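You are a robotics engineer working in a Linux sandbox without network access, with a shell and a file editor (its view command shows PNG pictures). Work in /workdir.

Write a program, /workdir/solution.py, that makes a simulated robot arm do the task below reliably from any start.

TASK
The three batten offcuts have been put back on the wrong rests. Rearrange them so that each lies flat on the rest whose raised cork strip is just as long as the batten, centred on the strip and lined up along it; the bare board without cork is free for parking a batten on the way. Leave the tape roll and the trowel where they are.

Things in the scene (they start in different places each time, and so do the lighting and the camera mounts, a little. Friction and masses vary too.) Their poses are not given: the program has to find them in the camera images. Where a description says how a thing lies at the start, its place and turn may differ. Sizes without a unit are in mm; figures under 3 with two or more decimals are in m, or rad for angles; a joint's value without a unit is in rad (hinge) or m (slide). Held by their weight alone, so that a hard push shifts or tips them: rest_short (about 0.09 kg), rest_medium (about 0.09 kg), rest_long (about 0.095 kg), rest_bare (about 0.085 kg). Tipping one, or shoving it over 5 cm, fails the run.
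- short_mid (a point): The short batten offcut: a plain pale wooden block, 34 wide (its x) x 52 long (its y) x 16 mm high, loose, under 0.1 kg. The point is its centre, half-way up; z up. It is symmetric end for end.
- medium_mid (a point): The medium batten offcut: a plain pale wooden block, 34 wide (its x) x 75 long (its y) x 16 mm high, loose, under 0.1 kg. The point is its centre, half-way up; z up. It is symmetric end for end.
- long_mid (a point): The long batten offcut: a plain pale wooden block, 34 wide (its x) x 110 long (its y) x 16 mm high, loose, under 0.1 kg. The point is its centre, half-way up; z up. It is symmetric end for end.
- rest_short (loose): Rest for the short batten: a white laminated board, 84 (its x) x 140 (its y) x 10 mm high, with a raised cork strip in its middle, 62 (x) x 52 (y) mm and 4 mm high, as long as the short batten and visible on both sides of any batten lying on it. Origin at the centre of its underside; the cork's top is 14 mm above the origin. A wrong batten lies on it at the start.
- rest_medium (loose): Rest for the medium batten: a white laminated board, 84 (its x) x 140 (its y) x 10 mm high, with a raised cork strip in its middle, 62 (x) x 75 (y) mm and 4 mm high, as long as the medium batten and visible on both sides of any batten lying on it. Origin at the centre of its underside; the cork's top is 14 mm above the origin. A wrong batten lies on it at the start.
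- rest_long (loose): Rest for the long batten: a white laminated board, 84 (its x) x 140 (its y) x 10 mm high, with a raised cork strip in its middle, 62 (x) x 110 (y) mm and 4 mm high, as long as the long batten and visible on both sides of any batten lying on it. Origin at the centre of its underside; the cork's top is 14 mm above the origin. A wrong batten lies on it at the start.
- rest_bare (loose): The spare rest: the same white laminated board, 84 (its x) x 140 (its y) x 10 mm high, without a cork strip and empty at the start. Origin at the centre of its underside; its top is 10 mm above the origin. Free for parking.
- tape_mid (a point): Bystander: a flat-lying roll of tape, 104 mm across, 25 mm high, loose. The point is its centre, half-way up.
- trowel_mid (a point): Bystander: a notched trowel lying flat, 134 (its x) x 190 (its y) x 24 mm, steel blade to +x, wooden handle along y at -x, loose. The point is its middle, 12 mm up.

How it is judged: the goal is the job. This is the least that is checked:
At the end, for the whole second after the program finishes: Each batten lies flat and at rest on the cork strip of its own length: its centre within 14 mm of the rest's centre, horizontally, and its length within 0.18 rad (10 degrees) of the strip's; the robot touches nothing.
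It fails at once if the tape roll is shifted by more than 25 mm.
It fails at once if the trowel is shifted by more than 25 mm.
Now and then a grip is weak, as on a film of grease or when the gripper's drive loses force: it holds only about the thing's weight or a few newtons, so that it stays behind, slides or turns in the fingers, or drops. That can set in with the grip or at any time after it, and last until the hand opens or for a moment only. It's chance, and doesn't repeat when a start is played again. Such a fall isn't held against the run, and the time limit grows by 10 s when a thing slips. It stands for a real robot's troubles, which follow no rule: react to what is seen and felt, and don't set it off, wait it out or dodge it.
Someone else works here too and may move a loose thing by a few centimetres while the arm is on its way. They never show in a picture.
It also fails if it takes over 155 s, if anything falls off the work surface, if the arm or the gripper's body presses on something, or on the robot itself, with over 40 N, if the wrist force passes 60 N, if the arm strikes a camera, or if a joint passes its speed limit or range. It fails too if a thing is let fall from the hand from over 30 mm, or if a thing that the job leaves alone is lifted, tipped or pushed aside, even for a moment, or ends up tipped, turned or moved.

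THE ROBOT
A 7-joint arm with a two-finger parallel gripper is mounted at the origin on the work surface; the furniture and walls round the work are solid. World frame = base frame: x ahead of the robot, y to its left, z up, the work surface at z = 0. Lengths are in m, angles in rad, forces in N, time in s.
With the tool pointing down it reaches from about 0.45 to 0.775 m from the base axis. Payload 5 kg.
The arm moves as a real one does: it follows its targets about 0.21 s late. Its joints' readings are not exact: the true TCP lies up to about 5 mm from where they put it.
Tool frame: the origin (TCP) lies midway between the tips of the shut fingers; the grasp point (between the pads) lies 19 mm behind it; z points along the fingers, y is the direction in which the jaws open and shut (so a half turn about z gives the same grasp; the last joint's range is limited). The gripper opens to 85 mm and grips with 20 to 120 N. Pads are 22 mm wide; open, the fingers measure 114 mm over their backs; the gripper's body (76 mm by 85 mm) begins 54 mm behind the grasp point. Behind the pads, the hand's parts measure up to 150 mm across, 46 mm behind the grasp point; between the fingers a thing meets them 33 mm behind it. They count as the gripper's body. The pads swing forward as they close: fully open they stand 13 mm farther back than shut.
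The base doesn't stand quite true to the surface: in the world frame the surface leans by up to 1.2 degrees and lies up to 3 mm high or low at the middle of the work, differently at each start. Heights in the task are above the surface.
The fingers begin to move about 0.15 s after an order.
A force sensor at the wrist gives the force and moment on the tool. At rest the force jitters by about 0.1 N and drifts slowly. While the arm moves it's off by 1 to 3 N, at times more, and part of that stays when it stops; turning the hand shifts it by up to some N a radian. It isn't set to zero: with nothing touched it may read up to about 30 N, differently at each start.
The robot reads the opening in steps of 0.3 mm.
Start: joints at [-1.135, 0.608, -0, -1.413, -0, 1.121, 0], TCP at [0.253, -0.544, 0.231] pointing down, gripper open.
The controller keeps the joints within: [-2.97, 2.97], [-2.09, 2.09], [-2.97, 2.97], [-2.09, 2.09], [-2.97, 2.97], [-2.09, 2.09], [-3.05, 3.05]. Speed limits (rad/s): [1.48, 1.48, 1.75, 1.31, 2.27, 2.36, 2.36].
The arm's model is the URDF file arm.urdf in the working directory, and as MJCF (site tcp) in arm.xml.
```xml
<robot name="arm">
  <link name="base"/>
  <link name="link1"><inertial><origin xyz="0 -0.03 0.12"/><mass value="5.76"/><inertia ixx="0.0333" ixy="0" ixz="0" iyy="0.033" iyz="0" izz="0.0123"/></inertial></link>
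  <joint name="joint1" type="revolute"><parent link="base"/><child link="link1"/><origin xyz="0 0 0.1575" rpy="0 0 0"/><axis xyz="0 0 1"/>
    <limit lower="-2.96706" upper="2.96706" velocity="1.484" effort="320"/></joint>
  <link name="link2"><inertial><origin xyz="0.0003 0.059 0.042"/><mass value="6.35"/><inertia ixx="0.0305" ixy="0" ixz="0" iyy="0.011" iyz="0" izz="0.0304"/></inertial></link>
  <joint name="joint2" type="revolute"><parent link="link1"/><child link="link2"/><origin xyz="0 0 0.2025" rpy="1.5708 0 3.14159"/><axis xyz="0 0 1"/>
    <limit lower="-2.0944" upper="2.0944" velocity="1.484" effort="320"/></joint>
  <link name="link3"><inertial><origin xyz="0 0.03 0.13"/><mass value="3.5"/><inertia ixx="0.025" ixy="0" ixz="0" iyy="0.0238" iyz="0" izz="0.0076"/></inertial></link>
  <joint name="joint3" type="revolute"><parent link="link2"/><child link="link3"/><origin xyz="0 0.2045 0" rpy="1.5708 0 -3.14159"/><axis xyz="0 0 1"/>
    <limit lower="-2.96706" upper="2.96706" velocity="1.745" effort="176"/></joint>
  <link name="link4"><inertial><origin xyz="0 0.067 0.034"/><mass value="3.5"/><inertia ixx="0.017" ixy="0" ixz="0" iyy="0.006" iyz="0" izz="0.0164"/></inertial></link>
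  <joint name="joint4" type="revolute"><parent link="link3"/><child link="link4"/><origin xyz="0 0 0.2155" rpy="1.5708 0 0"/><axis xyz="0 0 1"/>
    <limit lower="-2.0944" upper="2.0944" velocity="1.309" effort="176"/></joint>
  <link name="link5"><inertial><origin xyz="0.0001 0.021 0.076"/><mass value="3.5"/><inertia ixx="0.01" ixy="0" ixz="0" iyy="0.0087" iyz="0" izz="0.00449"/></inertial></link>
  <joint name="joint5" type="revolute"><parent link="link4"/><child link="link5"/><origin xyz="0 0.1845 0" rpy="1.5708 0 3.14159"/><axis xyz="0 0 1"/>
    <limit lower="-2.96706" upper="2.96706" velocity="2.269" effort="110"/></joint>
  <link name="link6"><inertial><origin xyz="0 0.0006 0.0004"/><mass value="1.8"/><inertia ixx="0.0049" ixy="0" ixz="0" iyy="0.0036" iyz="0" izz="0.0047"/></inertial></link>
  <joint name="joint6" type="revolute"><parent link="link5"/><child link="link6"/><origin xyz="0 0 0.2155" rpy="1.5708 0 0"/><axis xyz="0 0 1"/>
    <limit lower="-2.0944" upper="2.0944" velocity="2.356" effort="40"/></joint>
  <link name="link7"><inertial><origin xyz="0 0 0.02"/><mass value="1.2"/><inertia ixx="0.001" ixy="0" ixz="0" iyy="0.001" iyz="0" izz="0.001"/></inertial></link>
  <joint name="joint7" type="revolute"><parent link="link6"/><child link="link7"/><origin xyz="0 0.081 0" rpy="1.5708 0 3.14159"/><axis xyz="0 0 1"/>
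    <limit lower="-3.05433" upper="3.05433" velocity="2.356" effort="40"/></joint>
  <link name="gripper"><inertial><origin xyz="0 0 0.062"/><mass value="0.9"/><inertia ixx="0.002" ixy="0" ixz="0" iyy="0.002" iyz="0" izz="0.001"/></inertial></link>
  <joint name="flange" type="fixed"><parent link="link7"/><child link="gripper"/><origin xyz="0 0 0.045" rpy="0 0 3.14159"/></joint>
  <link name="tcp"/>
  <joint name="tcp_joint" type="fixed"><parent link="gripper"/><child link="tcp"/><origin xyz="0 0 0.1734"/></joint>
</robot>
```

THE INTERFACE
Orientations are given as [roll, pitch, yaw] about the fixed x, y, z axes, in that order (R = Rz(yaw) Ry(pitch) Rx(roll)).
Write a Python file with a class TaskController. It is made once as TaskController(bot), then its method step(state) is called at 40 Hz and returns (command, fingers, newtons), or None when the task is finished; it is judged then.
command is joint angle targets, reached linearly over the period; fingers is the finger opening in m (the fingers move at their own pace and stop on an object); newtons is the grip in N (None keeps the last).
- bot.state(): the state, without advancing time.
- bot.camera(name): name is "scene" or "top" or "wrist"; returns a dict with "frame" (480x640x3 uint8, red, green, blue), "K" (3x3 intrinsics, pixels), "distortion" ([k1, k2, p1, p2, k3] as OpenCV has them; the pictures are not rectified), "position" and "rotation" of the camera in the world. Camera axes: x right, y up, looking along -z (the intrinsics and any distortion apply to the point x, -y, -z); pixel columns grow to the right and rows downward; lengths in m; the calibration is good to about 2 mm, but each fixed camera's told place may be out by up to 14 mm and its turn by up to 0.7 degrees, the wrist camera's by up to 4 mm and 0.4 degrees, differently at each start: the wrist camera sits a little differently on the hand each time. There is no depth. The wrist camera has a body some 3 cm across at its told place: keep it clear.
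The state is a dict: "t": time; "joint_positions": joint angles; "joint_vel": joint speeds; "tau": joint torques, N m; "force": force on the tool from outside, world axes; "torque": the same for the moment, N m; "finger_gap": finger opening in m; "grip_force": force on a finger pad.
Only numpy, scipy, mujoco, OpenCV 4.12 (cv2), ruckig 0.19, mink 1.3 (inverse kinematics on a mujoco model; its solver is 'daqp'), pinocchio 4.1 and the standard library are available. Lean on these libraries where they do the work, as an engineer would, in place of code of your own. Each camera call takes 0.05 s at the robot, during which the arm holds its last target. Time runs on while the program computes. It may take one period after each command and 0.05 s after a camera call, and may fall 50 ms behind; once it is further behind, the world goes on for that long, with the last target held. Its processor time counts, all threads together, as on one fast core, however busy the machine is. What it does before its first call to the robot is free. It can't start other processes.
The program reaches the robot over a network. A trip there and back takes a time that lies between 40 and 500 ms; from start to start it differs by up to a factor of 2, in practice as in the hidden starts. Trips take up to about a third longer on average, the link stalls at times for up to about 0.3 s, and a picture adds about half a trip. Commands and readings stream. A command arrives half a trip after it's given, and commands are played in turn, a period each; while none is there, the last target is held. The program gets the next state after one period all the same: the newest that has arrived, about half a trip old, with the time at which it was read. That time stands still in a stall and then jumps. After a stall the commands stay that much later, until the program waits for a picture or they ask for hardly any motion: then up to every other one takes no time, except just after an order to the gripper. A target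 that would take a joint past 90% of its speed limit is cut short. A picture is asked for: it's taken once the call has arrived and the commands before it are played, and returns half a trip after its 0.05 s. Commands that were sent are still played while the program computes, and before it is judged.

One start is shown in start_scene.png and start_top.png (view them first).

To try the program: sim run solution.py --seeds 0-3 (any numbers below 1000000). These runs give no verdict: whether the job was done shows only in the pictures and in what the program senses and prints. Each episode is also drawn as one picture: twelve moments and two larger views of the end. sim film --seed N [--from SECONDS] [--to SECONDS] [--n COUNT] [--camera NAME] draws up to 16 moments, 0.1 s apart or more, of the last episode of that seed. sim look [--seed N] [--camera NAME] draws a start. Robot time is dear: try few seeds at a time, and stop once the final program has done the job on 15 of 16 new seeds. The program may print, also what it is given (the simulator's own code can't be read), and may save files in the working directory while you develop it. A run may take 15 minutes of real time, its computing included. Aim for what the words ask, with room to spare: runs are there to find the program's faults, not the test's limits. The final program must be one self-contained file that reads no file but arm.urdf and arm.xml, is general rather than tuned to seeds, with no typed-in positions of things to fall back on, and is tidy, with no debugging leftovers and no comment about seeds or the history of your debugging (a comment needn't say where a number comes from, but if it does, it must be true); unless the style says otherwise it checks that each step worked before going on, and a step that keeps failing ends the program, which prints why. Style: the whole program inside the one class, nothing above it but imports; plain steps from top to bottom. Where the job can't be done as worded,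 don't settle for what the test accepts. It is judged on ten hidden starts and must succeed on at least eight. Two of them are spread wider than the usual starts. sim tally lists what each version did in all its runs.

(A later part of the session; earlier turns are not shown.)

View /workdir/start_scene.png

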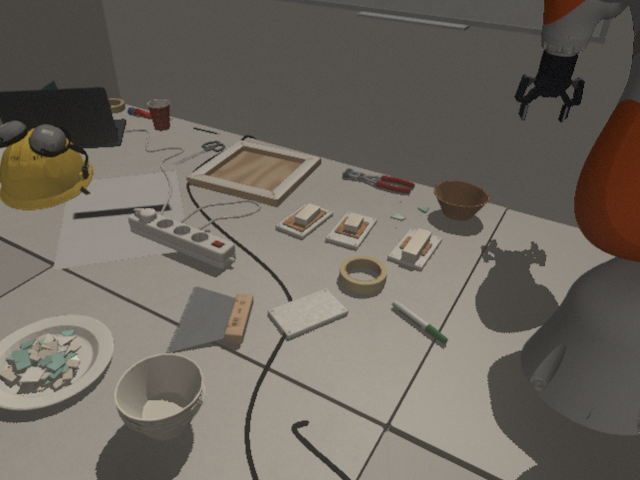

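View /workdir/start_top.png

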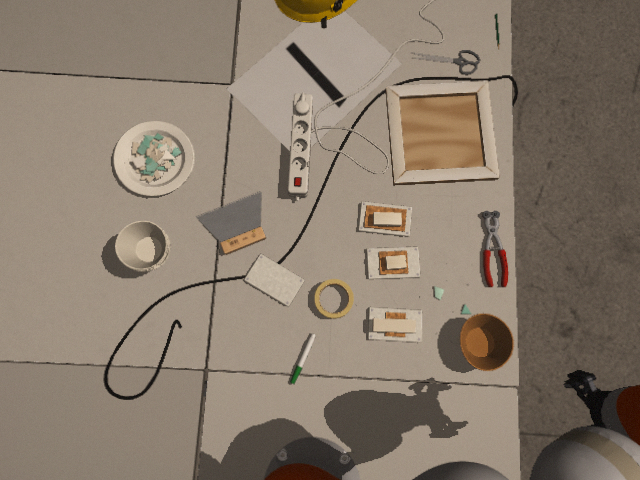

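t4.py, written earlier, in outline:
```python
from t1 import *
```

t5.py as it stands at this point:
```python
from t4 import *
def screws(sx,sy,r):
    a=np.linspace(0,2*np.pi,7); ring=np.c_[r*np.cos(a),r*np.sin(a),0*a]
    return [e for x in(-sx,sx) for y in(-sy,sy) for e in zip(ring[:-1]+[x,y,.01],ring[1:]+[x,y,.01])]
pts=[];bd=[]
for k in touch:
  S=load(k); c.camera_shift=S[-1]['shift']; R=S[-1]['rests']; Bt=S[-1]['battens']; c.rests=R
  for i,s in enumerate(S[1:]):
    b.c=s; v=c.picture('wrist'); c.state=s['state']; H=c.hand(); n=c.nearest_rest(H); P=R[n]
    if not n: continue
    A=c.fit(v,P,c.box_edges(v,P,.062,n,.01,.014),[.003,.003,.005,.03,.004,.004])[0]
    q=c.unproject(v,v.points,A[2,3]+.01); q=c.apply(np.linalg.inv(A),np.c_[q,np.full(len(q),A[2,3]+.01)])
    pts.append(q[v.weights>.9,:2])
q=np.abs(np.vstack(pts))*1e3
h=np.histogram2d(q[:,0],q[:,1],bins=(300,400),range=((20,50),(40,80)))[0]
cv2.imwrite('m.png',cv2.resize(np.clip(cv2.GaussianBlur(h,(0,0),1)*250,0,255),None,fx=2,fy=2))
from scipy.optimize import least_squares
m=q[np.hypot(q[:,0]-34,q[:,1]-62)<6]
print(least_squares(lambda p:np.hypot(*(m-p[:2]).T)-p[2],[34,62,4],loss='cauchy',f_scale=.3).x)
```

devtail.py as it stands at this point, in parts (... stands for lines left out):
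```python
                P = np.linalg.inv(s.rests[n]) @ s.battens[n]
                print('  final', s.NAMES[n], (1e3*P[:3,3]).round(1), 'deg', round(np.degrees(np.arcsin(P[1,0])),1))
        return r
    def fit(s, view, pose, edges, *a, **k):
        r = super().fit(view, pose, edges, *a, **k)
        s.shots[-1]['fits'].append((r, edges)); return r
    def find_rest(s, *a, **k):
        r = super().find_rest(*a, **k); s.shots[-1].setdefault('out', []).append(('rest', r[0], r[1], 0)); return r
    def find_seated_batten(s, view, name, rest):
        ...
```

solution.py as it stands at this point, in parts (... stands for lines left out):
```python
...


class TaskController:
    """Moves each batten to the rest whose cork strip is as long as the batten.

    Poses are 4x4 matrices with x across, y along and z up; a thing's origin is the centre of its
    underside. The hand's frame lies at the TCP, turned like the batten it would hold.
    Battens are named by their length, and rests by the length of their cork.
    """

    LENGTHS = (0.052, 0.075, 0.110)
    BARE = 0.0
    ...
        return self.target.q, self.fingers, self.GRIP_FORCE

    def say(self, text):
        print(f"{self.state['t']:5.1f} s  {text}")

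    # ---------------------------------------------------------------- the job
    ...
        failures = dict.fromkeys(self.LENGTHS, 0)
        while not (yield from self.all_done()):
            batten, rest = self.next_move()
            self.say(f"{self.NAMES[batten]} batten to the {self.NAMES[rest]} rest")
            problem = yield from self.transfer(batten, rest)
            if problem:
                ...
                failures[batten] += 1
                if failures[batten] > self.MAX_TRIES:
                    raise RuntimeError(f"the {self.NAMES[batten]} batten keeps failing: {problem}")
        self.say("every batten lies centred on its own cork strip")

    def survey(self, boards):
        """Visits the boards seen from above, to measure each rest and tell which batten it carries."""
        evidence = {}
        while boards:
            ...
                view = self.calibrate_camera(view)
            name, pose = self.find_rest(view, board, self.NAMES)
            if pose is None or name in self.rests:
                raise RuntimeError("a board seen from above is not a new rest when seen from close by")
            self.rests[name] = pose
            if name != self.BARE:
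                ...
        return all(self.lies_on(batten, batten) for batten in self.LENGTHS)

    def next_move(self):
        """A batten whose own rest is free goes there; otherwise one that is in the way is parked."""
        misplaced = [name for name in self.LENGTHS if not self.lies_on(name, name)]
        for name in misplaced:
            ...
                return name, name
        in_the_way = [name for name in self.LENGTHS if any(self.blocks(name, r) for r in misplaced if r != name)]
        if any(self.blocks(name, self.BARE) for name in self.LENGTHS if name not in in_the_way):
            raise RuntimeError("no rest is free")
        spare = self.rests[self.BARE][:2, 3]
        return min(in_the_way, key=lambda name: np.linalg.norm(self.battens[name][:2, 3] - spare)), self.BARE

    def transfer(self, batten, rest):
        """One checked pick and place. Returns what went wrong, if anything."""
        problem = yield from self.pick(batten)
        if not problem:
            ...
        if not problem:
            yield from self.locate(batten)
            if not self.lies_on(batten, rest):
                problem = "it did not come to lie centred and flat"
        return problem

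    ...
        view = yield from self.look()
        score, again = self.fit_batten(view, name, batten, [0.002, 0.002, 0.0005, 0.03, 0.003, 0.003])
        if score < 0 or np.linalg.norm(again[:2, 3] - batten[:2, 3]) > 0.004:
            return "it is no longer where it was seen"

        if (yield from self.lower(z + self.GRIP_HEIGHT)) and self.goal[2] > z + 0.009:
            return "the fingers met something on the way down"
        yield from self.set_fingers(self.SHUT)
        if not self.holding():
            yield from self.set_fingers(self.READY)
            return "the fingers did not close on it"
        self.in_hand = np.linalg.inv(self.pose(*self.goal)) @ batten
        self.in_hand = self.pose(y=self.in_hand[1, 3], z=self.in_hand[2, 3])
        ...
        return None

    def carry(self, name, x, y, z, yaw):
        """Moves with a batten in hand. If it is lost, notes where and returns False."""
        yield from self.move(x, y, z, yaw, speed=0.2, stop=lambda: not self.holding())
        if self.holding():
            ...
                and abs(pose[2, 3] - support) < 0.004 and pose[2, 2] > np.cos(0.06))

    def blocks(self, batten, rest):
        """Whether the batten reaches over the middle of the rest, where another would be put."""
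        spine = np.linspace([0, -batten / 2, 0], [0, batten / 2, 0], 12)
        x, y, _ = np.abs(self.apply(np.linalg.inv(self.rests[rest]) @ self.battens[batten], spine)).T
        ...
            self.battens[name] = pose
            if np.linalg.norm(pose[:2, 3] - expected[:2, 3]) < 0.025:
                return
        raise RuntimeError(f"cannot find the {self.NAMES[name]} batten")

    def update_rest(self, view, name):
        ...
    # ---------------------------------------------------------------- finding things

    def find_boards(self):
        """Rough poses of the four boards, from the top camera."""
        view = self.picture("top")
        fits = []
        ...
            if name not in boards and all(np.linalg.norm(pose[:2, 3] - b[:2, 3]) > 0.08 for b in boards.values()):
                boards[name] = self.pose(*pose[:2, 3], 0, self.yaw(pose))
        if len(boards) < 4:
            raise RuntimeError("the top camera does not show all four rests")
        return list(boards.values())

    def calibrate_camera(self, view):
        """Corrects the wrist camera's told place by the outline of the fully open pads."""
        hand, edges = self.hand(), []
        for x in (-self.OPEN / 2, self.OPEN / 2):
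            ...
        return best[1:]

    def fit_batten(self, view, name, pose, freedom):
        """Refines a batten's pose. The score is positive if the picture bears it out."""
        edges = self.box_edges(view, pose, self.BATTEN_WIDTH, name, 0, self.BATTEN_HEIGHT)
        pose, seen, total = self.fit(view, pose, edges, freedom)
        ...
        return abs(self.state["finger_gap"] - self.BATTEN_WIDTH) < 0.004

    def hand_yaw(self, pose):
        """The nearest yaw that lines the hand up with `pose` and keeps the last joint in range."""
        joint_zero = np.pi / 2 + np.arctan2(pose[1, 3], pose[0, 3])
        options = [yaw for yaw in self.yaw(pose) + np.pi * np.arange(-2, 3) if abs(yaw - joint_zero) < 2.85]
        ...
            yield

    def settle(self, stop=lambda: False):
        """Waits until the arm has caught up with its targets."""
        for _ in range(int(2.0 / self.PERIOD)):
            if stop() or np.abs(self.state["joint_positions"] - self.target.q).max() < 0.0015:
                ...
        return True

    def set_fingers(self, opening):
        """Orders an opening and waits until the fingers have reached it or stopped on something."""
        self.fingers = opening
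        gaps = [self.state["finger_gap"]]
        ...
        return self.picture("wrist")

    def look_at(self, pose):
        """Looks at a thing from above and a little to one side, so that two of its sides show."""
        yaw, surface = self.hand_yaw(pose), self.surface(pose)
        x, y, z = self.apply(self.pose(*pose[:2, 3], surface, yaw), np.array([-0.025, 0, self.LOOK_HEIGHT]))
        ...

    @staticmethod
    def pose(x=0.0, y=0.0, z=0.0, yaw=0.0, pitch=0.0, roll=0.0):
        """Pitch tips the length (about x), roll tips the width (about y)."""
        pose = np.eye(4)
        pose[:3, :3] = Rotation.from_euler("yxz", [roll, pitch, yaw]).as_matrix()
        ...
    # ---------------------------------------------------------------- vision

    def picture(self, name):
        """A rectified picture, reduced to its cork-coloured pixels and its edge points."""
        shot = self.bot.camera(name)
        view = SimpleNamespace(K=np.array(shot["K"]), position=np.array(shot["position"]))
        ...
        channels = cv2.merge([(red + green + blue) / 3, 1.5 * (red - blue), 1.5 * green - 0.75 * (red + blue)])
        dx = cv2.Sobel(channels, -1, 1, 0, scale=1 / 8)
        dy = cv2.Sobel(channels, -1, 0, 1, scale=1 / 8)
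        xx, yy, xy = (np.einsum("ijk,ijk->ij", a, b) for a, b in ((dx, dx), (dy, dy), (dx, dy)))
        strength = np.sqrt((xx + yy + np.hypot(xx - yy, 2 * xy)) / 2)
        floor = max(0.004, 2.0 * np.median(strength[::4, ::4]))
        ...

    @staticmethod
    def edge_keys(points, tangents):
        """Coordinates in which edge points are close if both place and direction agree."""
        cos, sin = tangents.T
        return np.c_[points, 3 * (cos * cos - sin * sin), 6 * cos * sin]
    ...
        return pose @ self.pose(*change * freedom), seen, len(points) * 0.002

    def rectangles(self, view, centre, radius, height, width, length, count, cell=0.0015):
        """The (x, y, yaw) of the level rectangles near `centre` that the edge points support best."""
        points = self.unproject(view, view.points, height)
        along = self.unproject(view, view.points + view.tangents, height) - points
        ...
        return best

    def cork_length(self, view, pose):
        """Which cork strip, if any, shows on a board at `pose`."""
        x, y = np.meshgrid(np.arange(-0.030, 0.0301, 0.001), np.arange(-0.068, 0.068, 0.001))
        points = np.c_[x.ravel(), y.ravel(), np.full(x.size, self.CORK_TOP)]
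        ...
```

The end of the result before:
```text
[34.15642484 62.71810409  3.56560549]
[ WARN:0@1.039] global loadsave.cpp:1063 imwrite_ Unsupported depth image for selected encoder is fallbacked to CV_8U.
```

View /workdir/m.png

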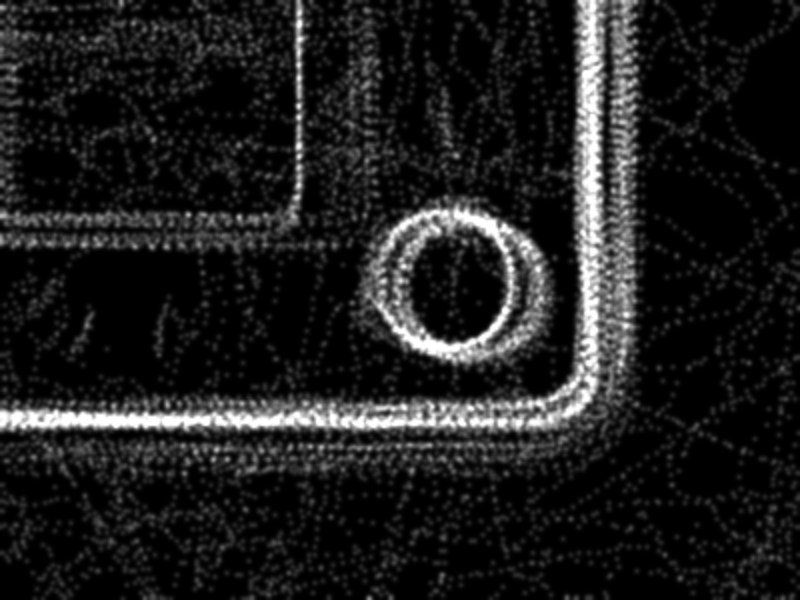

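```bash
cd /workdir; cat > t5.py <<'E'
from t4 import *
def screws(sx,sy,r,z):
    a=np.linspace(0,2*np.pi,13); ring=np.c_[r*np.cos(a),r*np.sin(a),0*a]
    return [e for x in(-sx,sx) for y in(-sy,sy) for e in zip(ring[:-1]+[x,y,z],ring[1:]+[x,y,z])]
for k in touch:
  S=load(k); c.camera_shift=S[-1]['shift']; R=S[-1]['rests']; Bt=S[-1]['battens']; c.rests=R
  for i,s in enumerate(S[1:]):
    b.c=s; v=c.picture('wrist'); c.state=s['state']; H=c.hand(); n=c.nearest_rest(H); P=R[n]
    bn=min(Bt,key=lambda j:np.linalg.norm(Bt[j][:2,3]-P[:2,3])) if n else 0
    t=touch[k].get(bn,np.nan)-(.03 if n else .01); fr=[.003,.003,.005,.03,.004,.004]
    A,se,to=c.fit(v,P,screws(.034,.0627,.0035,.01),fr)
    C=c.fit(v,P,c.box_edges(v,P,.062,n,.01,.014),fr)[0] if n else P
    print(k,n,'camz %.3f'%v.position[2],'screw err %.1f'%(1e3*(A[2,3]-t)),round(se/to,2),(1e3*(np.linalg.inv(C)@A)[:3,3]).round(1))
E
python3 t5.py
```

```text
32159 0.075 camz 0.244 screw err -2.7 0.9 [0.  0.4 0.7]
32159 0.052 camz 0.240 screw err -2.7 0.87 [0.  0.6 0.7]
32159 0.0 camz 0.235 screw err -2.5 0.93 [ 0.9 -0.7  2.2]
32159 0.11 camz 0.240 screw err nan 0.94 [0.1 0.4 0.1]
32159 0.075 camz 0.186 screw err -2.1 0.87 [0.  0.4 0.7]
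32159 0.11 camz 0.189 screw err nan 0.92 [0.1 0.4 0.3]
32159 0.052 camz 0.181 screw err -1.9 0.87 [0.  0.4 0.9]
32159 0.0 camz 0.166 screw err -1.8 0.73 [ 0.9 -0.9  2.9]
34479 0.075 camz 0.239 screw err -3.3 0.56 [-0.2 -0.3  0.4]
34479 0.11 camz 0.239 screw err nan 0.62 [-0.3 -0.2  0.6]
34479 0.052 camz 0.238 screw err -3.3 0.52 [-0.5 -0.1  0.5]
34479 0.0 camz 0.237 screw err -1.8 0.56 [-1.  -1.6  4.5]
34479 0.075 camz 0.185 screw err -3.1 0.7 [-0.2  0.1  0.3]
34479 0.11 camz 0.184 screw err nan 0.57 [-0.3  0.1  0.5]
34479 0.052 camz 0.183 screw err -2.8 0.57 [-0.1  0.1  0.2]
34479 0.0 camz 0.165 screw err -2.0 0.82 [-0.9 -1.1  4.3]
32718 0.075 camz 0.241 screw err -2.7 0.83 [0.1 0.4 0.2]
32718 0.0 camz 0.235 screw err -2.2 0.76 [-0.6 -1.   3.3]
32718 0.052 camz 0.236 screw err -2.3 0.81 [-0.1  0.3  0.8]
32718 0.11 camz 0.239 screw err nan 0.83 [0.1 0.3 0.2]
32718 0.075 camz 0.181 screw err -2.0 0.73 [0.  0.4 0.5]
32718 0.11 camz 0.188 screw err nan 0.83 [0.  0.4 0.4]
32718 0.052 camz 0.185 screw err -1.9 0.8 [0.  0.3 0.7]
32718 0.0 camz 0.162 screw err -1.5 0.63 [-0.7 -1.7  4.1]
```

```bash
cd /workdir; python3 - <<'E'
from t4 import *
for k in touch:
    S=load(k)
    for s in S[1:3]+S[-1:]:
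        c.state=s['state']; H=c.hand(); print(k,(1e3*c.apply(np.linalg.inv(H),s['position'])).round(2))
    T=np.load(f'data/{k}/trace.npy')
T=np.load('data/34479/trace.npy'); i=np.argmax(T[:,13]==0)
for r in T[i:i+50:2]: print(r[[0,11,12,13]].round(4))
E
```

```text
32159 [-18.26 -78.12 142.29]
32159 [-17.83 -78.19 142.71]
32159 [-18.11 -78.12 142.21]
34479 [-18.27 -78.11 142.3 ]
34479 [-17.38 -78.01 142.72]
34479 [-18.13 -78.1  142.13]
32718 [-18.26 -78.1  142.33]
32718 [-17.97 -78.2  142.71]
32718 [-18.12 -78.13 142.04]
[14.4167  0.085   0.      0.    ]
[15.     0.085  0.     0.   ]
[15.0667  0.085   0.      0.    ]
[15.1167  0.085   0.      0.    ]
[15.1667  0.085   0.      0.    ]
[15.2083  0.085   0.      0.    ]
[15.2583  0.085   0.      0.    ]
[15.3083  0.085   0.      0.    ]
[15.3667  0.085   0.      0.    ]
[15.4167  0.0826  0.      0.    ]
[15.4583  0.0774  0.      0.    ]
[15.5083  0.0705  0.      0.    ]
[15.5667  0.0623  0.      0.    ]
[15.6     0.0574  0.      0.    ]
[15.65    0.0499  0.      0.    ]
[15.7083  0.0409  0.      0.    ]
[15.7583  0.033   0.      0.    ]
[15.775   0.0303  0.      0.    ]
[15.825   0.0224  0.      0.    ]
[1.59083e+01 9.30000e-03 0.00000e+00 0.00000e+00]
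[1.59417e+01 4.10000e-03 0.00000e+00 0.00000e+00]
[15.9917  0.      0.      0.    ]
[16.0583  0.      0.      0.    ]
[16.1083  0.      0.      0.    ]
[16.1583  0.      0.      0.    ]
```

```bash
cd /workdir; cat > solution.py <<'E'
from itertools import product
from types import SimpleNamespace

import cv2
import mink
import mujoco
import numpy as np
import ruckig
from scipy.ndimage import map_coordinates
from scipy.optimize import linear_sum_assignment
from scipy.spatial import cKDTree
from scipy.spatial.transform import Rotation


class TaskController:
    """Moves each batten to the rest whose cork strip is as long as the batten.

    Poses are 4x4 matrices with x across, y along and z up; a thing's origin is the centre of its
    underside. The hand's frame lies at the TCP, turned like the batten it would hold.
    Battens are named by their length, and rests by the length of their cork.
    Steps that take time are generators: each `yield` is one control period.
    """

    LENGTHS, BARE = (0.052, 0.075, 0.110), 0.0
    NAMES = {0.0: "bare", 0.052: "short", 0.075: "medium", 0.110: "long"}
    BATTEN_WIDTH, BATTEN_HEIGHT = 0.034, 0.016
    BOARD_WIDTH, BOARD_LENGTH, BOARD_TOP = 0.084, 0.140, 0.010
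    CORK_WIDTH, CORK_TOP = 0.062, 0.014
    SCREW_X, SCREW_Y, SCREW_RADIUS = 0.034, 0.0627, 0.0035      # measured in wrist pictures

    PERIOD = 0.025
    SPEED_LIMITS = np.array([1.48, 1.48, 1.75, 1.31, 2.27, 2.36, 2.36])
    TOOL_IN_HAND = np.array([[0.0, -1, 0], [-1, 0, 0], [0, 0, -1]])
    OPEN, READY, SHUT, GRIP_FORCE = 0.085, 0.058, 0.0, 20.0
    LOOK_HEIGHT, CARRY_HEIGHT = 0.10, 0.058     # TCP above the work surface
    GRIP_HEIGHT = 0.003                         # TCP above the batten's underside
    MAX_TRIES, MAX_MOVES, LAST_START = 5, 8, 140.0

    def __init__(self, bot):
        self.bot = bot
        model = mujoco.MjModel.from_xml_path("arm.xml")
        self.target, self.scratch = mink.Configuration(model), mink.Configuration(model)
        self.reach = mink.FrameTask("tcp", "site", position_cost=1.0, orientation_cost=0.15)
        self.elbow = mink.PostureTask(model, cost=[0, 0, 0.1, 0, 0, 0, 0])
        self.elbow.set_target(np.zeros(model.nq))
        self.limits = [mink.ConfigurationLimit(model, min_distance_from_limits=0.03)]

        self.state = bot.state()
        self.target.update(np.array(self.state["joint_positions"]))
        hand = self.hand(self.target.q)
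        self.goal = np.array([*hand[:3, 3], self.yaw(hand)])    # commanded x, y, z, yaw of the hand
        self.fingers = self.OPEN
        self.camera_shift = np.zeros(3)
        self.rests, self.battens = {}, {}
        self.in_hand = None                                     # the held batten, in the hand's frame
        self.steps = self.job()

    def step(self, state):
        self.state = state
        try:
            next(self.steps)
        except StopIteration:
            return None
        except RuntimeError as reason:
            self.say(f"giving up: {reason}")
            return None
        return self.target.q, self.fingers, self.GRIP_FORCE

    def say(self, text):
        print(f"{self.state['t']:5.1f} s  {text}")

    # ---------------------------------------------------------------- the job

    def job(self):
        boards = self.find_boards()
        yield from self.survey(boards)

        for _ in range(self.MAX_MOVES):
            batten, rest = self.next_move()
            self.say(f"{self.NAMES[batten]} batten to the {self.NAMES[rest]} rest")
            for _ in range(self.MAX_TRIES):
                if self.state["t"] > self.LAST_START:
                    raise RuntimeError("too little time is left for another move")
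                problem = yield from self.transfer(batten, rest)
                if not problem:
                    break
                self.say(problem)
            else:
                raise RuntimeError(f"moving the {self.NAMES[batten]} batten keeps failing")
            if (yield from self.all_done(batten)):
                self.say("every batten lies centred on its own cork strip")
                return
        raise RuntimeError("the battens do not stay in place")

    def survey(self, boards):
        """Visits the boards seen from above, to measure each rest and tell which batten it carries."""
        matches = []
        while boards:
            board = boards.pop(np.argmin([self.distance(b, self.pose(*self.goal)) for b in boards]))
            if not self.rests:
                yield from self.move(*self.within_reach(*board[:2, 3]), self.goal[2] - 0.05, self.hand_yaw(board))
            view = yield from self.look_at(board)
            if not self.rests:
                self.calibrate_camera(view)
            name, pose = self.find_rest(view, board, list(self.NAMES))
            if pose is None or name in self.rests:
                raise RuntimeError("a board seen from above is not a new rest when seen from close by")
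            self.rests[name] = pose
            if name != self.BARE:
                matches.append([self.find_seated_batten(view, length, name) for length in self.LENGTHS])

        scores = [[score for score, _ in row] for row in matches]
        for row, column in zip(*linear_sum_assignment(scores, maximize=True)):
            self.battens[self.LENGTHS[column]] = matches[row][column][1]

    def next_move(self):
        """A batten whose own rest is free goes there; otherwise one that is in the way is parked."""
        misplaced = [name for name in self.LENGTHS if not self.lies_on(name, name)]
        for name in misplaced:
            if not any(self.blocks(other, name) for other in self.LENGTHS if other != name):
                return name, name
        if any(self.blocks(name, self.BARE) for name in self.LENGTHS):
            raise RuntimeError("no rest is free")
        return min(misplaced, key=lambda name: self.distance(self.battens[name], self.rests[self.BARE])), self.BARE

    def all_done(self, just_seen):
        """Once every batten is believed to be in place, looks at the others again to be sure."""
        def in_place():
            return all(self.lies_on(name, name) for name in self.LENGTHS)

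        others = [name for name in self.LENGTHS if name != just_seen]
        for name in sorted(others, key=lambda n: self.distance(self.battens[n], self.battens[just_seen])):
            if in_place():
                yield from self.locate(name)
        return in_place()

    def transfer(self, batten, rest):
        """One checked pick and place. Returns what went wrong, if anything."""
        yield from self.locate(batten)
        if self.lies_on(batten, rest):
            return None
        problem = (yield from self.pick(batten)) or (yield from self.place(batten, rest))
        if problem:
            return problem
        yield from self.locate(batten)
        return None if self.lies_on(batten, rest) else "it did not come to lie centred and flat"

    def pick(self, name):
        batten = self.battens[name]
        x, y, z, yaw = self.plan_grip(name)

        # Look again with the fingers just above it, in case it has been moved meanwhile.
        self.fingers = self.READY
        yield from self.move(x, y, z + 0.025, yaw)
        view = yield from self.look()
        score, again = self.fit_batten(view, name, batten, [0.002, 0.002, 0.0005, 0.03, 0.003, 0.003])
        if score < 0 or self.distance(again, batten) > 0.004:
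            return "it is no longer where it was seen"

        if (yield from self.lower(z, speed=0.035)) and self.goal[2] > z + 0.004:
            return "the fingers met something on the way down"
        yield from self.set_fingers(self.SHUT)
        if not self.holding():
            yield from self.set_fingers(self.READY)
            return "the fingers did not close on it"
        held = np.linalg.inv(self.pose(*self.goal)) @ again
        self.in_hand = self.pose(0, held[1, 3], held[2, 3], pitch=-np.arcsin(held[1, 2]))
        if not (yield from self.carry(name, x, y, max(self.surface(batten) + self.CARRY_HEIGHT, z + 0.02), yaw)):
            return "it slipped out of the fingers as they rose"
        return None

    def place(self, name, rest):
        support = self.support(rest)
        for attempt in range(self.MAX_TRIES):
            # Stop short of the rest, where the held batten hides little of it, and measure both.
            board = self.rests[rest]
            yaw = self.hand_yaw(board)
            x, y, z = self.apply(self.pose(*board[:3, 3], yaw), np.array([0, 0.035, self.CARRY_HEIGHT + 0.02 * attempt]))
            if not (yield from self.carry(name, *self.within_reach(x, y), z, yaw)):
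                return "it slipped out of the fingers on the way"
            view = yield from self.look()
            self.update_grip(view, name)
            if not self.update_rest(view, rest, known_height=True):
                continue

            # Line the batten up over the rest and make sure that neither has moved since.
            board, held = self.rests[rest], self.in_hand
            yaw = self.hand_yaw(board)
            x, y, z = self.apply(self.pose(*board[:3, 3], yaw), np.array([0, -held[1, 3], support]))
            if not (yield from self.carry(name, x, y, z - self.lowest_point(name) + 0.015, yaw)):
                return "it slipped out of the fingers over the rest"
            view = yield from self.look()
            self.update_grip(view, name)
            if (self.update_rest(view, rest, known_height=True) and self.distance(self.rests[rest], board) < 0.003
                    and abs(self.in_hand[1, 3] - held[1, 3]) < 0.003):
                break
        else:
            raise RuntimeError(f"cannot line the batten up over the {self.NAMES[rest]} rest")

        yield from self.lower(z + max(0.002, 0.0007 - self.in_hand[2, 3]), speed=0.02)
        yield from self.set_fingers(self.READY)
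        self.battens[name] = board @ self.pose(z=support)
        return None

    def carry(self, name, x, y, z, yaw):
        """Moves with a batten in hand. If it is lost, notes where and returns False."""
        for _ in self.move(x, y, z, yaw, speed=0.2):
            yield
            if not self.holding():
                break
        else:
            yield from self.settle(stop=lambda: not self.holding())
        if self.holding():
            return True
        hand = self.hand(self.state["joint_positions"])
        self.battens[name] = self.pose(*hand[:2, 3], self.surface(hand), self.yaw(hand))
        return False

    def plan_grip(self, name):
        """The hand's x, y, z, yaw: at the batten's middle, or further along if the fingers need the room."""
        batten = self.battens[name]
        yaw = self.hand_yaw(batten)
        tips = np.array(list(product([-0.038, -0.030, -0.022, 0.022, 0.030, 0.038], [-0.013, 0, 0.013], [0])))
        options = []
        for along in np.linspace(-0.35, 0.35, 7) * name:
            x, y, z = self.apply(batten, np.array([0, along, self.GRIP_HEIGHT]))
            clear = self.height_at(self.apply(self.pose(x, y, z, yaw), tips), ignore=name).max() + 0.002
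            options.append((max(0, clear - z - 0.002) + 0.1 * abs(along), x, y, max(z, clear), yaw))
        return min(options)[1:]

    def lowest_point(self, name):
        """The height of the held batten's lower end, from the TCP."""
        return self.in_hand[2, 3] - abs(self.in_hand[2, 1]) * name / 2

    # ---------------------------------------------------------------- what lies where

    def support(self, rest):
        return self.BOARD_TOP if rest == self.BARE else self.CORK_TOP

    def lies_on(self, batten, rest):
        """Whether the batten lies flat, centred and lined up on the rest. Parking may be less exact."""
        slack = 3 if rest == self.BARE else 1
        pose = np.linalg.inv(self.rests[rest]) @ self.battens[batten]
        return (np.hypot(*pose[:2, 3]) < 0.005 * slack and abs(pose[1, 0]) < 0.06 * slack
                and abs(pose[2, 3] - self.support(rest)) < 0.005 and pose[2, 2] > np.cos(0.08))

    def blocks(self, batten, rest):
        """Whether the batten reaches over the middle of the rest, where another would be put."""
        spine = np.linspace([0, -batten / 2, 0], [0, batten / 2, 0], 12)
        return self.covers(self.rests[rest], 0.11, (rest or max(self.LENGTHS)) + 0.02,
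                           self.apply(self.battens[batten], spine)).any()

    def nearest_rest(self, pose):
        return min(self.rests, key=lambda name: self.distance(self.rests[name], pose))

    def surface(self, pose):
        """The height of the work surface below `pose`, from a plane through the measured rests."""
        if not self.rests:
            return 0.0
        nearest = self.rests[self.nearest_rest(pose)][:3, 3]
        others = np.array([rest[:3, 3] for rest in self.rests.values()]) - nearest
        slope = np.linalg.solve(others[:, :2].T @ others[:, :2] + 0.001 * np.eye(2), others[:, :2].T @ others[:, 2])
        return nearest[2] + slope @ (pose[:2, 3] - nearest[:2])

    def height_at(self, points, ignore):
        """The height of whatever lies uppermost at each point, leaving out the batten `ignore`."""
        boxes = [(pose, self.BOARD_WIDTH, self.BOARD_LENGTH, self.BOARD_TOP) for pose in self.rests.values()]
        boxes += [(pose, self.CORK_WIDTH, name, self.CORK_TOP) for name, pose in self.rests.items()]
        boxes += [(pose, self.BATTEN_WIDTH, name, self.BATTEN_HEIGHT) for name, pose in self.battens.items() if name != ignore]
        heights = np.full(len(points), self.surface(self.pose(*points.mean(axis=0))))
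        for pose, width, length, top in boxes:
            heights = np.where(self.covers(pose, width, length, points), np.maximum(heights, pose[2, 3] + top), heights)
        return heights

    def locate(self, name):
        """Measures a batten afresh, with the rest next to it, starting from where it was last known."""
        misses = 0
        for _ in range(self.MAX_TRIES):
            expected = self.battens[name]
            view = yield from self.look_at(expected, higher=0.04 * misses, side=(-1) ** misses)
            rest = self.nearest_rest(expected)
            score, pose = -1, None
            if self.distance(self.rests[rest], expected) < 0.08 and self.update_rest(view, rest):
                score, pose = self.find_seated_batten(view, name, rest)
            if score < 0.04:
                score, pose = max((score, pose), self.find_stray_batten(view, name, expected, 0.08 + 0.03 * misses),
                                  key=lambda match: match[0])
            if score < 0.01:
                misses += 1
                continue
            self.battens[name] = pose
            if not misses and self.distance(pose, expected) < 0.025 and abs(pose[:3, 0] @ expected[:3, 1]) < 0.5:
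                return
            misses = 0
        raise RuntimeError(f"cannot find the {self.NAMES[name]} batten")

    def update_rest(self, view, name, known_height=False):
        _, pose = self.find_rest(view, self.rests[name], [name], known_height)
        if pose is not None:
            self.rests[name] = pose
        return pose is not None

    def update_grip(self, view, name):
        """Measures the batten in the hand, and notes if it has slid or turned between the pads."""
        score, pose = self.fit_batten(view, name, view.hand @ self.in_hand, [0.001, 0.003, 0.001, 0.01, 0.03, 0.01])
        held = np.linalg.inv(view.hand) @ pose
        print("   grip", round(score, 3), (1e3 * (held - self.in_hand)[:3, 3]).round(1), round(held[2, 1], 3))

    # ---------------------------------------------------------------- finding things

    def find_boards(self):
        """Rough poses of the four boards, from the top camera."""
        view = self.picture("top")
        freedom, matches = [0.004, 0.004, 0.01, 0.04, 0, 0], []
        for x, y, yaw in self.rectangles(view, np.array([0.5, 0.0]), 0.48, self.BOARD_TOP,
                                         self.BOARD_WIDTH, self.BOARD_LENGTH, count=40, cell=0.003):
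            if 0.33 < np.hypot(x, y) < 0.85:
                pose = self.pose(x, y, 0, yaw)
                pose, _, _ = self.fit(view, pose, self.board_edges(view, pose), freedom, gates=(3, 2, 2))
                name = self.cork_length(view, pose)
                edges = np.vstack([self.board_edges(view, pose), self.cork_edges(view, pose, name)])
                pose, seen, total = self.fit(view, pose, edges, freedom, gates=(2, 2))
                matches.append((seen - 0.3 * total, name, pose))
        boards = {}
        for _, name, pose in sorted(matches, key=lambda match: -match[0]):
            if name not in boards and all(self.distance(pose, other) > 0.08 for other in boards.values()):
                boards[name] = self.pose(*pose[:2, 3], 0, self.yaw(pose))
        if len(boards) < len(self.NAMES):
            raise RuntimeError("the top camera does not show all four rests")
        return list(boards.values())

    def calibrate_camera(self, view):
        """Corrects the wrist camera's told place by the outline of the fully open pads."""
        half, tip = 0.010, 0.016        # as the pads show: half their width, and their tips behind the TCP
        lines = []
        for x in (-self.OPEN / 2, self.OPEN / 2):
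            across = ([x, -half, tip], [x + np.sign(x) * 0.007, -half, tip])
            lines += [across, across, ([x, -half, tip], [x, half, tip]), ([x, half, tip], [x, half, tip + 0.022])]
        edges = self.sample(lines)
        pads, seen, total = max((self.fit(view, view.hand @ self.pose(*shift), edges, [0.003] * 3 + [0] * 3)
                                 for shift in product((-0.003, 0, 0.003), (-0.003, 0, 0.003), (-0.006, -0.003, 0))),
                                key=lambda match: match[1])
        if seen < 0.6 * total:
            raise RuntimeError("the wrist camera does not show the finger pads")
        shift = view.hand[:3, 3] - pads[:3, 3]
        view.position += shift
        self.camera_shift = shift @ view.axes

    def find_rest(self, view, expected, names, known_height=False):
        """The name and pose of a rest, one of `names`, near `expected`; both None if there is none."""
        z = expected[2, 3]
        freedom = [0.004, 0.004, 0, 0.04, 0, 0] if known_height else [0.004, 0.004, 0.005, 0.04, 0.004, 0.004]
        guesses = [self.pose(x, y, z, yaw) for x, y, yaw in self.rectangles(
            view, expected[:2, 3], 0.07, z + self.BOARD_TOP, self.BOARD_WIDTH, self.BOARD_LENGTH, count=5)]
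        best = 0.0, None, None
        for pose in (expected, *guesses):
            name = self.cork_length(view, pose) if len(names) > 1 else names[0]
            marks = np.vstack([self.cork_edges(view, pose, name), self.screw_edges()])
            pose, seen, total = self.fit(view, pose, np.vstack([self.board_edges(view, pose), marks]), freedom)
            if seen - 0.25 * total > best[0]:
                # The board's own outline is rounded, so the cork and the screws have the last word.
                best = seen - 0.25 * total, name, self.fit(view, pose, marks, freedom, gates=(4, 3, 2, 1.5))[0]
        return best[1:]

    def fit_batten(self, view, name, pose, freedom):
        """Refines a batten's pose. The score is positive if the picture bears it out."""
        edges = self.box_edges(view, pose, self.BATTEN_WIDTH, name, 0, self.BATTEN_HEIGHT)
        pose, seen, total = self.fit(view, pose, edges, freedom)
        top = np.array(list(product(np.linspace(-0.4, 0.4, 5) * self.BATTEN_WIDTH,
                                    np.linspace(-0.45, 0.45, 12) * name, [self.BATTEN_HEIGHT])))
        return seen - total * (0.4 + self.is_cork(view, self.apply(pose, top)).mean()), pose

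    def find_seated_batten(self, view, name, rest):
        """The score and pose of the best match for a batten lying flat near the middle of a rest."""
        board = self.rests[rest]
        z = board[2, 3] + self.support(rest)
        guesses = self.rectangles(view, board[:2, 3], 0.018, z + self.BATTEN_HEIGHT, self.BATTEN_WIDTH, name, count=8)
        return max((self.fit_batten(view, name, self.pose(x, y, z, yaw), [0.003, 0.003, 0, 0.04, 0, 0])
                    for x, y, yaw in guesses), key=lambda match: match[0])

    def find_stray_batten(self, view, name, expected, radius):
        return -1, None

    def cork_length(self, view, pose):
        """Which cork strip, if any, shows on a board at `pose`."""
        x, y = np.meshgrid(np.arange(-0.030, 0.0301, 0.001), np.arange(-0.068, 0.068, 0.001))
        points = np.c_[x.ravel(), y.ravel(), np.full(x.size, self.CORK_TOP)]
        rows = self.is_cork(view, self.apply(pose, points)).reshape(x.shape).sum(axis=1) >= 5
        return min(self.NAMES, key=lambda length: np.sum(rows != (np.abs(y[:, 0]) < length / 2)))

    # ---------------------------------------------------------------- edge models

    @staticmethod
    def sample(lines):
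        """Points about 2 mm apart on straight lines; each row holds a point and the step to the next."""
        rows = []
        for a, b in np.array(lines):
            count = round(np.linalg.norm(b - a) / 0.002)
            rows.append(np.c_[np.linspace(a, b, count + 2)[1:-1], np.tile((b - a) / count, (count, 1))])
        return np.vstack(rows)

    def box_edges(self, view, pose, width, length, bottom, top):
        """The level edges of a box that the camera sees. A very narrow side shows as one edge."""
        eye = self.apply(np.linalg.inv(pose), view.position)
        corners = np.array([[1, 1], [-1, 1], [-1, -1], [1, -1]]) * [width / 2, length / 2]
        lines = []
        for a, b in zip(corners, np.roll(corners, -1, axis=0)):
            middle = (a + b) / 2
            slant = (eye[:2] - middle) @ middle / np.linalg.norm(middle) / eye[2]
            side_pixels = slant * (top - bottom) * view.K[0, 0] / eye[2]
            heights = (top, bottom) if side_pixels > 2.5 else ((top + bottom) / 2,) if side_pixels > 0 else (top,)
            lines += [([*a, z], [*b, z]) for z in heights]
        return self.sample(lines)

    def board_edges(self, view, pose):
        return self.box_edges(view, pose, self.BOARD_WIDTH, self.BOARD_LENGTH, 0, self.BOARD_TOP)

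    def cork_edges(self, view, pose, name):
        if name == self.BARE:
            return np.empty((0, 6))
        return self.box_edges(view, pose, self.CORK_WIDTH, name, self.BOARD_TOP, self.CORK_TOP)

    def screw_edges(self):
        """The outlines of the screw heads in a board's corners."""
        r = self.SCREW_RADIUS
        return np.array([[x + r * np.cos(a), y + r * np.sin(a), self.BOARD_TOP, -1e-4 * np.sin(a), 1e-4 * np.cos(a), 0]
                         for x, y, a in product((-self.SCREW_X, self.SCREW_X), (-self.SCREW_Y, self.SCREW_Y),
                                                np.arange(16) * np.pi / 8)])

    # ---------------------------------------------------------------- pictures

    def picture(self, name):
        """A rectified picture, reduced to its cork-coloured pixels and its edge points."""
        shot = self.bot.camera(name)
        view = SimpleNamespace(K=np.array(shot["K"]), position=np.array(shot["position"]), hand=self.hand(self.target.q))
        view.axes = Rotation.from_euler("xyz", shot["rotation"]).as_matrix() * [1, -1, -1]
        if name == "wrist":
            view.position += view.axes @ self.camera_shift
        maps = cv2.initUndistortRectifyMap(view.K, np.array(shot["distortion"]), None, view.K,
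                                           shot["frame"].shape[1::-1], cv2.CV_32FC1)
        image = cv2.remap(shot["frame"].astype(np.float32), *maps, cv2.INTER_LINEAR, borderMode=cv2.BORDER_REPLICATE)
        image = cv2.GaussianBlur(image, (0, 0), 0.7) + 1
        bench = np.median(image[100:300:4, 120:520:4], axis=(0, 1))
        red, green, blue = cv2.split((image / bench).astype(np.float32))
        view.cork = ((red > 1.3 * blue) & (red > 1.08 * green) & (red > 0.25)).astype(np.uint8)

        # The colour gradient, with hue weighted up: pale wood, board and bench differ in little else.
        channels = cv2.merge([(red + green + blue) / 3, 1.5 * (red - blue), 1.5 * green - 0.75 * (red + blue)])
        dx, dy = cv2.Sobel(channels, -1, 1, 0, scale=1 / 8), cv2.Sobel(channels, -1, 0, 1, scale=1 / 8)
        xx, yy, xy = (np.einsum("ijk,ijk->ij", a, b) for a, b in ((dx, dx), (dy, dy), (dx, dy)))
        strength = np.sqrt((xx + yy + np.hypot(xx - yy, 2 * xy)) / 2)
        floor = max(0.004, 2.0 * np.median(strength[::4, ::4]))

        # Its ridges, to a fraction of a pixel, leaving out the cork's speckle.
        rows, cols = np.nonzero((strength > floor) & (cv2.erode(view.cork, np.ones((7, 7))) == 0))
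        angle = np.arctan2(2 * xy[rows, cols], (xx - yy)[rows, cols]) / 2
        cos, sin = np.cos(angle), np.sin(angle)
        profile = np.array([map_coordinates(strength, [rows + k * sin, cols + k * cos], order=1) for k in (-1, 0, 1)])
        ridge = (profile[1] > profile[0]) & (profile[1] > profile[2])
        behind, here, ahead = profile[:, ridge]
        offset = (ahead - behind) / (2 * (here - ahead) + 2 * (here - behind))
        view.points = np.c_[cols, rows][ridge] + np.c_[cos, sin][ridge] * offset[:, None]
        view.tangents = np.c_[-sin, cos][ridge]
        view.weights = np.clip(here / (3 * floor), 0, 1)
        view.tree = cKDTree(self.edge_keys(view.points, view.tangents))
        return view

    @staticmethod
    def edge_keys(points, tangents):
        """Coordinates in which edge points are close if both place and direction agree."""
        cos, sin = tangents.T
        return np.c_[points, 3 * (cos * cos - sin * sin), 6 * cos * sin]

    @staticmethod
    def project(view, points):
        pixels = (points - view.position) @ view.axes @ view.K.T
        return pixels[:, :2] / pixels[:, 2:]

    @staticmethod
    def unproject(view, pixels, height):
        rays = np.c_[pixels, np.ones(len(pixels))] @ np.linalg.inv(view.K).T @ view.axes.T
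        return view.position + rays * (height - view.position[2]) / rays[:, 2:]

    def is_cork(self, view, points):
        return map_coordinates(view.cork, self.project(view, points).T[::-1], order=0) > 0

    def rectangles(self, view, centre, radius, height, width, length, count, cell=0.0015):
        """The (x, y, yaw) of the level rectangles near `centre` that the edge points support best."""
        points = self.unproject(view, view.points, height)[:, :2]
        along = self.unproject(view, view.points + view.tangents, height)[:, :2] - points
        half = int((radius + length / 2 + width / 2) / cell)
        near = np.linalg.norm(points - centre, axis=1) < (half - 1) * cell
        points, weights = points[near] - centre, view.weights[near]
        direction = np.arctan2(along[near, 1], along[near, 0])
        wide, long = round(width / cell / 2), round(length / cell / 2)
        within = np.hypot(*np.ogrid[-half:half + 1, -half:half + 1]) * cell < radius
        found = []
        for yaw in np.radians(np.arange(-90, 90, 3)):
            turn = self.pose(yaw=yaw)[:2, :2]
            cells = np.rint(points @ turn / cell).astype(int) + half
            score = 0
            for axis, gap, run in ((0, wide, long), (1, long, wide)):
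                chosen = np.abs(np.cos(direction - yaw - axis * np.pi / 2)) < 0.25
                grid = np.zeros(within.shape, np.float32)
                grid[tuple(cells[chosen].T)] = weights[chosen]
                grid = cv2.dilate(grid, np.ones((1, 3) if axis else (3, 1)))
                grid = cv2.boxFilter(grid, -1, (1, 2 * run) if axis else (2 * run, 1), normalize=False)
                score = score + (np.roll(grid, gap, axis) + np.roll(grid, -gap, axis)) * within
            for _ in range(4):
                i, j = np.unravel_index(score.argmax(), score.shape)
                found.append((score[i, j], *(centre + turn @ (np.array([i, j]) - half) * cell), yaw))
                score[max(0, i - 3):i + 4, max(0, j - 3):j + 4] = 0
        best = []
        for _, x, y, yaw in sorted(found, reverse=True):
            if all(np.hypot(x - a, y - b) > 3 * cell or abs(np.sin(yaw - c)) > 0.15 for a, b, c in best):
                best.append((x, y, yaw))
            if len(best) == count:
                break
        return best

    def fit(self, view, pose, edges, freedom, gates=(6, 4, 3, 2, 2, 1.5)):
        """Pulls a model's edges onto the picture's, pairing them within a shrinking gate (pixels).

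        `freedom` is the expected error of `pose` in x, y, z, yaw, pitch, roll.
        Returns the refined pose, the length of edge seen and the length looked for.
        """
        def pixels(change, shift=0.0):
            return self.project(view, self.apply(pose @ self.pose(*change * freedom), edges[:, :3] + shift))

        change = np.zeros(6)
        for gate in (*gates, None):
            model = pixels(change)
            tangents = pixels(change, edges[:, 3:]) - model
            tangents /= np.linalg.norm(tangents, axis=1, keepdims=True)
            normals = tangents[:, ::-1] * [-1, 1]
            distance, index = view.tree.query(self.edge_keys(model, tangents))
            error = np.sum((view.points[index] - model) * normals, axis=1)
            weight = view.weights[index] * (np.abs(np.sum(view.tangents[index] * normals, axis=1)) < 0.35)
            if gate is None:
                break
            weight *= (distance < gate + 1) / (1 + (3 * error / gate) ** 2)
            slope = np.stack([np.sum((pixels(change + d) - model) * normals, axis=1) / 0.01
                              for d in 0.01 * np.eye(6)], axis=1)
            change += np.linalg.solve(slope.T * weight @ slope + np.eye(6), slope.T @ (weight * error) - change)
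        seen = np.sum(weight * (distance < 2.5) * np.exp(-(error / 1.2) ** 2))
        return pose @ self.pose(*change * freedom), seen * 0.002, len(edges) * 0.002

    # ---------------------------------------------------------------- motion

    def hand(self, joints):
        self.scratch.update(np.array(joints))
        pose = self.scratch.get_transform_frame_to_world("tcp", "site").as_matrix()
        pose[:3, :3] = pose[:3, :3] @ self.TOOL_IN_HAND
        return pose

    def holding(self):
        return abs(self.state["finger_gap"] - self.BATTEN_WIDTH) < 0.004

    def hand_yaw(self, pose):
        """The nearest yaw that lines the hand up with `pose` and keeps the last joint in range."""
        joint_zero = np.pi / 2 + np.arctan2(pose[1, 3], pose[0, 3])
        options = [yaw for yaw in self.yaw(pose) + np.pi * np.arange(-2, 3) if abs(yaw - joint_zero) < 2.85]
        return min(options, key=lambda yaw: abs(yaw - self.goal[3]))

    @staticmethod
    def within_reach(x, y):
        radius = np.hypot(x, y)
        return np.array([x, y]) * np.clip(radius, 0.43, 0.77) / radius

    def move(self, x, y, z, yaw, speed=0.35):
        """Moves the hand in a straight line, slowing down wherever a joint nears its speed limit."""
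        request, path = ruckig.InputParameter(4), ruckig.Trajectory(4)
        request.current_position, request.target_position = self.goal.tolist(), [x, y, z, yaw]
        request.max_velocity = [speed, speed, speed, 1.2]
        request.max_acceleration, request.max_jerk = [0.8, 0.8, 0.8, 4.0], [8.0, 8.0, 8.0, 35.0]
        request.synchronization = ruckig.Synchronization.Phase
        ruckig.Ruckig(4).calculate(request, path)
        time, pace = 0.0, 1.0
        while time < path.duration:
            time = min(path.duration, time + pace * self.PERIOD)
            self.goal = np.array(path.at_time(time)[0])
            tool = self.pose(*self.goal)
            tool[:3, :3] = tool[:3, :3] @ self.TOOL_IN_HAND.T
            self.reach.set_target(mink.SE3.from_matrix(tool))
            before = self.target.q
            for _ in range(2):
                velocity = mink.solve_ik(self.target, [self.reach, self.elbow], self.PERIOD, "daqp",
                                         damping=1e-5, limits=self.limits)
                self.target.integrate_inplace(velocity, self.PERIOD)
            load = np.max(np.abs(self.target.q - before) / self.PERIOD / self.SPEED_LIMITS)
            pace = min(1.0, pace * 0.6 / max(load, 0.55))
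            yield

    def settle(self, stop=lambda: False):
        """Waits until the arm has caught up with its targets."""
        for _ in range(int(2.0 / self.PERIOD)):
            if stop() or np.abs(self.state["joint_positions"] - self.target.q).max() < 0.0015:
                return
            yield

    def lower(self, z, speed):
        """Goes straight down to `z`. On contact it backs off to where that began, and returns True."""
        x, y, _, yaw = self.goal
        free = self.state["force"][2]

        def touching():
            return self.state["force"][2] - free > 5.0

        for _ in self.move(x, y, z, yaw, speed):
            yield
            if touching():
                break
        yield from self.settle(stop=touching)
        if not touching():
            return False
        yield from self.move(x, y, self.hand(self.state["joint_positions"])[2, 3] + 0.0005, yaw)
        yield from self.settle()
        return True

    def set_fingers(self, opening):
        """Orders an opening and waits until the fingers have reached it or stopped on something."""
        self.fingers = opening
        gaps = [self.state["finger_gap"]]
        for _ in range(int(2.0 / self.PERIOD)):
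            yield
            gaps.append(self.state["finger_gap"])
            stopped = opening < gaps[-1] < gaps[0] - 0.003 and np.ptp(gaps[-6:]) < 0.0005 and self.state["grip_force"] > 1
            if stopped or abs(gaps[-1] - opening) < 0.01:
                return

    def look(self):
        yield from self.settle()
        return self.picture("wrist")

    def look_at(self, pose, higher=0.0, side=1):
        """Looks at a thing from above and a little to one side, so that two of its sides show."""
        yaw, surface = self.hand_yaw(pose), self.surface(pose)
        x, y, z = self.apply(self.pose(*pose[:2, 3], surface, yaw),
                             np.array([0.018 - 0.045 * side, 0, self.LOOK_HEIGHT + higher]))
        if self.goal[2] < surface + 0.05:
            yield from self.move(*self.goal[:2], surface + 0.05, self.goal[3])
        self.fingers = self.OPEN
        yield from self.move(*self.within_reach(x, y), z, yaw)
        return (yield from self.look())

    # ---------------------------------------------------------------- geometry

    @staticmethod
    def pose(x=0.0, y=0.0, z=0.0, yaw=0.0, pitch=0.0, roll=0.0):
        """Pitch tips the length (about x), roll tips the width (about y)."""
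        pose = np.eye(4)
        pose[:3, :3] = Rotation.from_euler("yxz", [roll, pitch, yaw]).as_matrix()
        pose[:3, 3] = x, y, z
        return pose

    @staticmethod
    def yaw(pose):
        return np.arctan2(pose[1, 0], pose[0, 0])

    @staticmethod
    def apply(pose, points):
        return points @ pose[:3, :3].T + pose[:3, 3]

    @staticmethod
    def distance(a, b):
        return np.linalg.norm(a[:2, 3] - b[:2, 3])

    def covers(self, pose, width, length, points):
        """Which points lie over a rectangle centred on `pose`."""
        x, y, _ = np.abs(self.apply(np.linalg.inv(pose), points)).T
        return (x < width / 2) & (y < length / 2)
E
python3 - <<'E'
s=open('/workdir/devtail.py').read()
s=s.replace("s.hand()","s.hand(st['joint_positions'])").replace("""    def fit(s, view, pose, edges, *a, **k):
        r = super().fit(view, pose, edges, *a, **k)
        s.shots[-1]['fits'].append((r, edges)); return r
""","").replace("fits=[],","q=c.target.q,")
s+='''    def find_stray_batten(s, view, name, *a):
        r = super().find_stray_batten(view, name, *a); s.shots[-1].setdefault('out', []).append(('stray', name, r[1], r[0])); print('   stray', name, round(r[0],3)); return r
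'''
open('/workdir/devtail.py','w').write(s)
E
cat solution.py devtail.py > dev.py; sim run dev.py --seeds 0-2
```

```text
seed 0: ran (81.99 s, 2.48 s of it while the program computed)
  peaks (forces smoothed over 0.04 s; joint_speed as a share of its limit): {'wrist_N': 33.89, 'joint_speed': 0.6}
  printed:
    log 35090
     10.9 s  medium batten to the bare rest
       grip 0.115 [ 0.2  0.2 -0.4] 0.021
       grip 0.121 [ 0.1  0.3 -0.5] 0.018
     26.9 s  long batten to the long rest
       grip 0.113 [ 0.1 -0.1 -0.7] 0.007
       grip 0.114 [ 0.1 -0.1 -0.5] 0.004
     43.2 s  short batten to the short rest
       grip 0.111 [0.2 0.2 0.1] 0.016
       grip 0.111 [0.2 0.1 0.3] 0.013
     59.2 s  medium batten to the medium rest
       grip 0.115 [ 0.1 -0.3  0.7] 0.016
       grip 0.121 [ 0.1 -0.2  1. ] 0.012
     80.1 s  every batten lies centred on its own cork strip
    shift [-3.  -1.4 -0.5]
      final medium [ 0.3  0.9 14. ] deg -1.2
      final long [ 0.2  1.1 14. ] deg -0.6
      final short [ 0.1  0.7 14. ] deg 0.1
seed 1: ran (74.99 s, 2.58 s of it while the program computed)
  peaks (forces smoothed over 0.04 s; joint_speed as a share of its limit): {'wrist_N': 34.04, 'joint_speed': 0.6}
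  printed:
    log 36237
     10.3 s  short batten to the bare rest
       grip 0.098 [ 0.6  0.3 -0.2] 0.016
       grip 0.073 [ 0.6  0.4 -0.2] 0.016
     24.4 s  medium batten to the medium rest
       grip 0.098 [ 0.3 -0.1 -0.3] 0.012
       grip 0.086 [ 0.1 -0.4  0.5] 0.002
     39.0 s  long batten to the long rest
       grip 0.104 [ 0.4  0.4 -1.2] 0.016
       grip 0.106 [ 0.3  0.4 -1. ] 0.017
     53.8 s  short batten to the short rest
       grip 0.09 [ 0.6  0.  -0.1] 0.021
       grip 0.083 [ 0.3 -0.3  0.8] 0.013
     73.2 s  every batten lies centred on its own cork strip
    shift [ 1.  -0.7 -1.3]
      final medium [-0.  -0.3 14. ] deg 0.3
      final short [ 0.1 -0.3 14. ] deg 0.1
      final long [-0.1  0.8 14. ] deg 0.1
seed 2: stopped at 57.66 s: the force at the wrist passed 60 N (57.66 s, 1.93 s of it while the program computed)
  peaks (forces smoothed over 0.04 s; joint_speed as a share of its limit): {'wrist_N': 61.33, 'joint_speed': 0.6}
  printed:
    log 32880
     11.1 s  short batten to the bare rest
       grip 0.102 [0.2 0.1 0.4] 0.028
       grip 0.109 [0.2 0.1 0.4] 0.023
     27.3 s  medium batten to the medium rest
       grip 0.113 [0.1 0.1 0.1] 0.023
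       grip 0.12 [-0.   0.1  1. ] 0.031
     44.0 s  long batten to the long rest
       grip 0.059 [-0.4 -0.6 -1.5] 0.015
       grip 0.109 [-0.1  0.1 -3.1] 0.037
seed 0 drawn, picture: /workdir/pics/film_12_0.png
seed 1 drawn, picture: /workdir/pics/film_12_1.png
seed 2 drawn, picture: /workdir/pics/film_12_2.png
3 run
```

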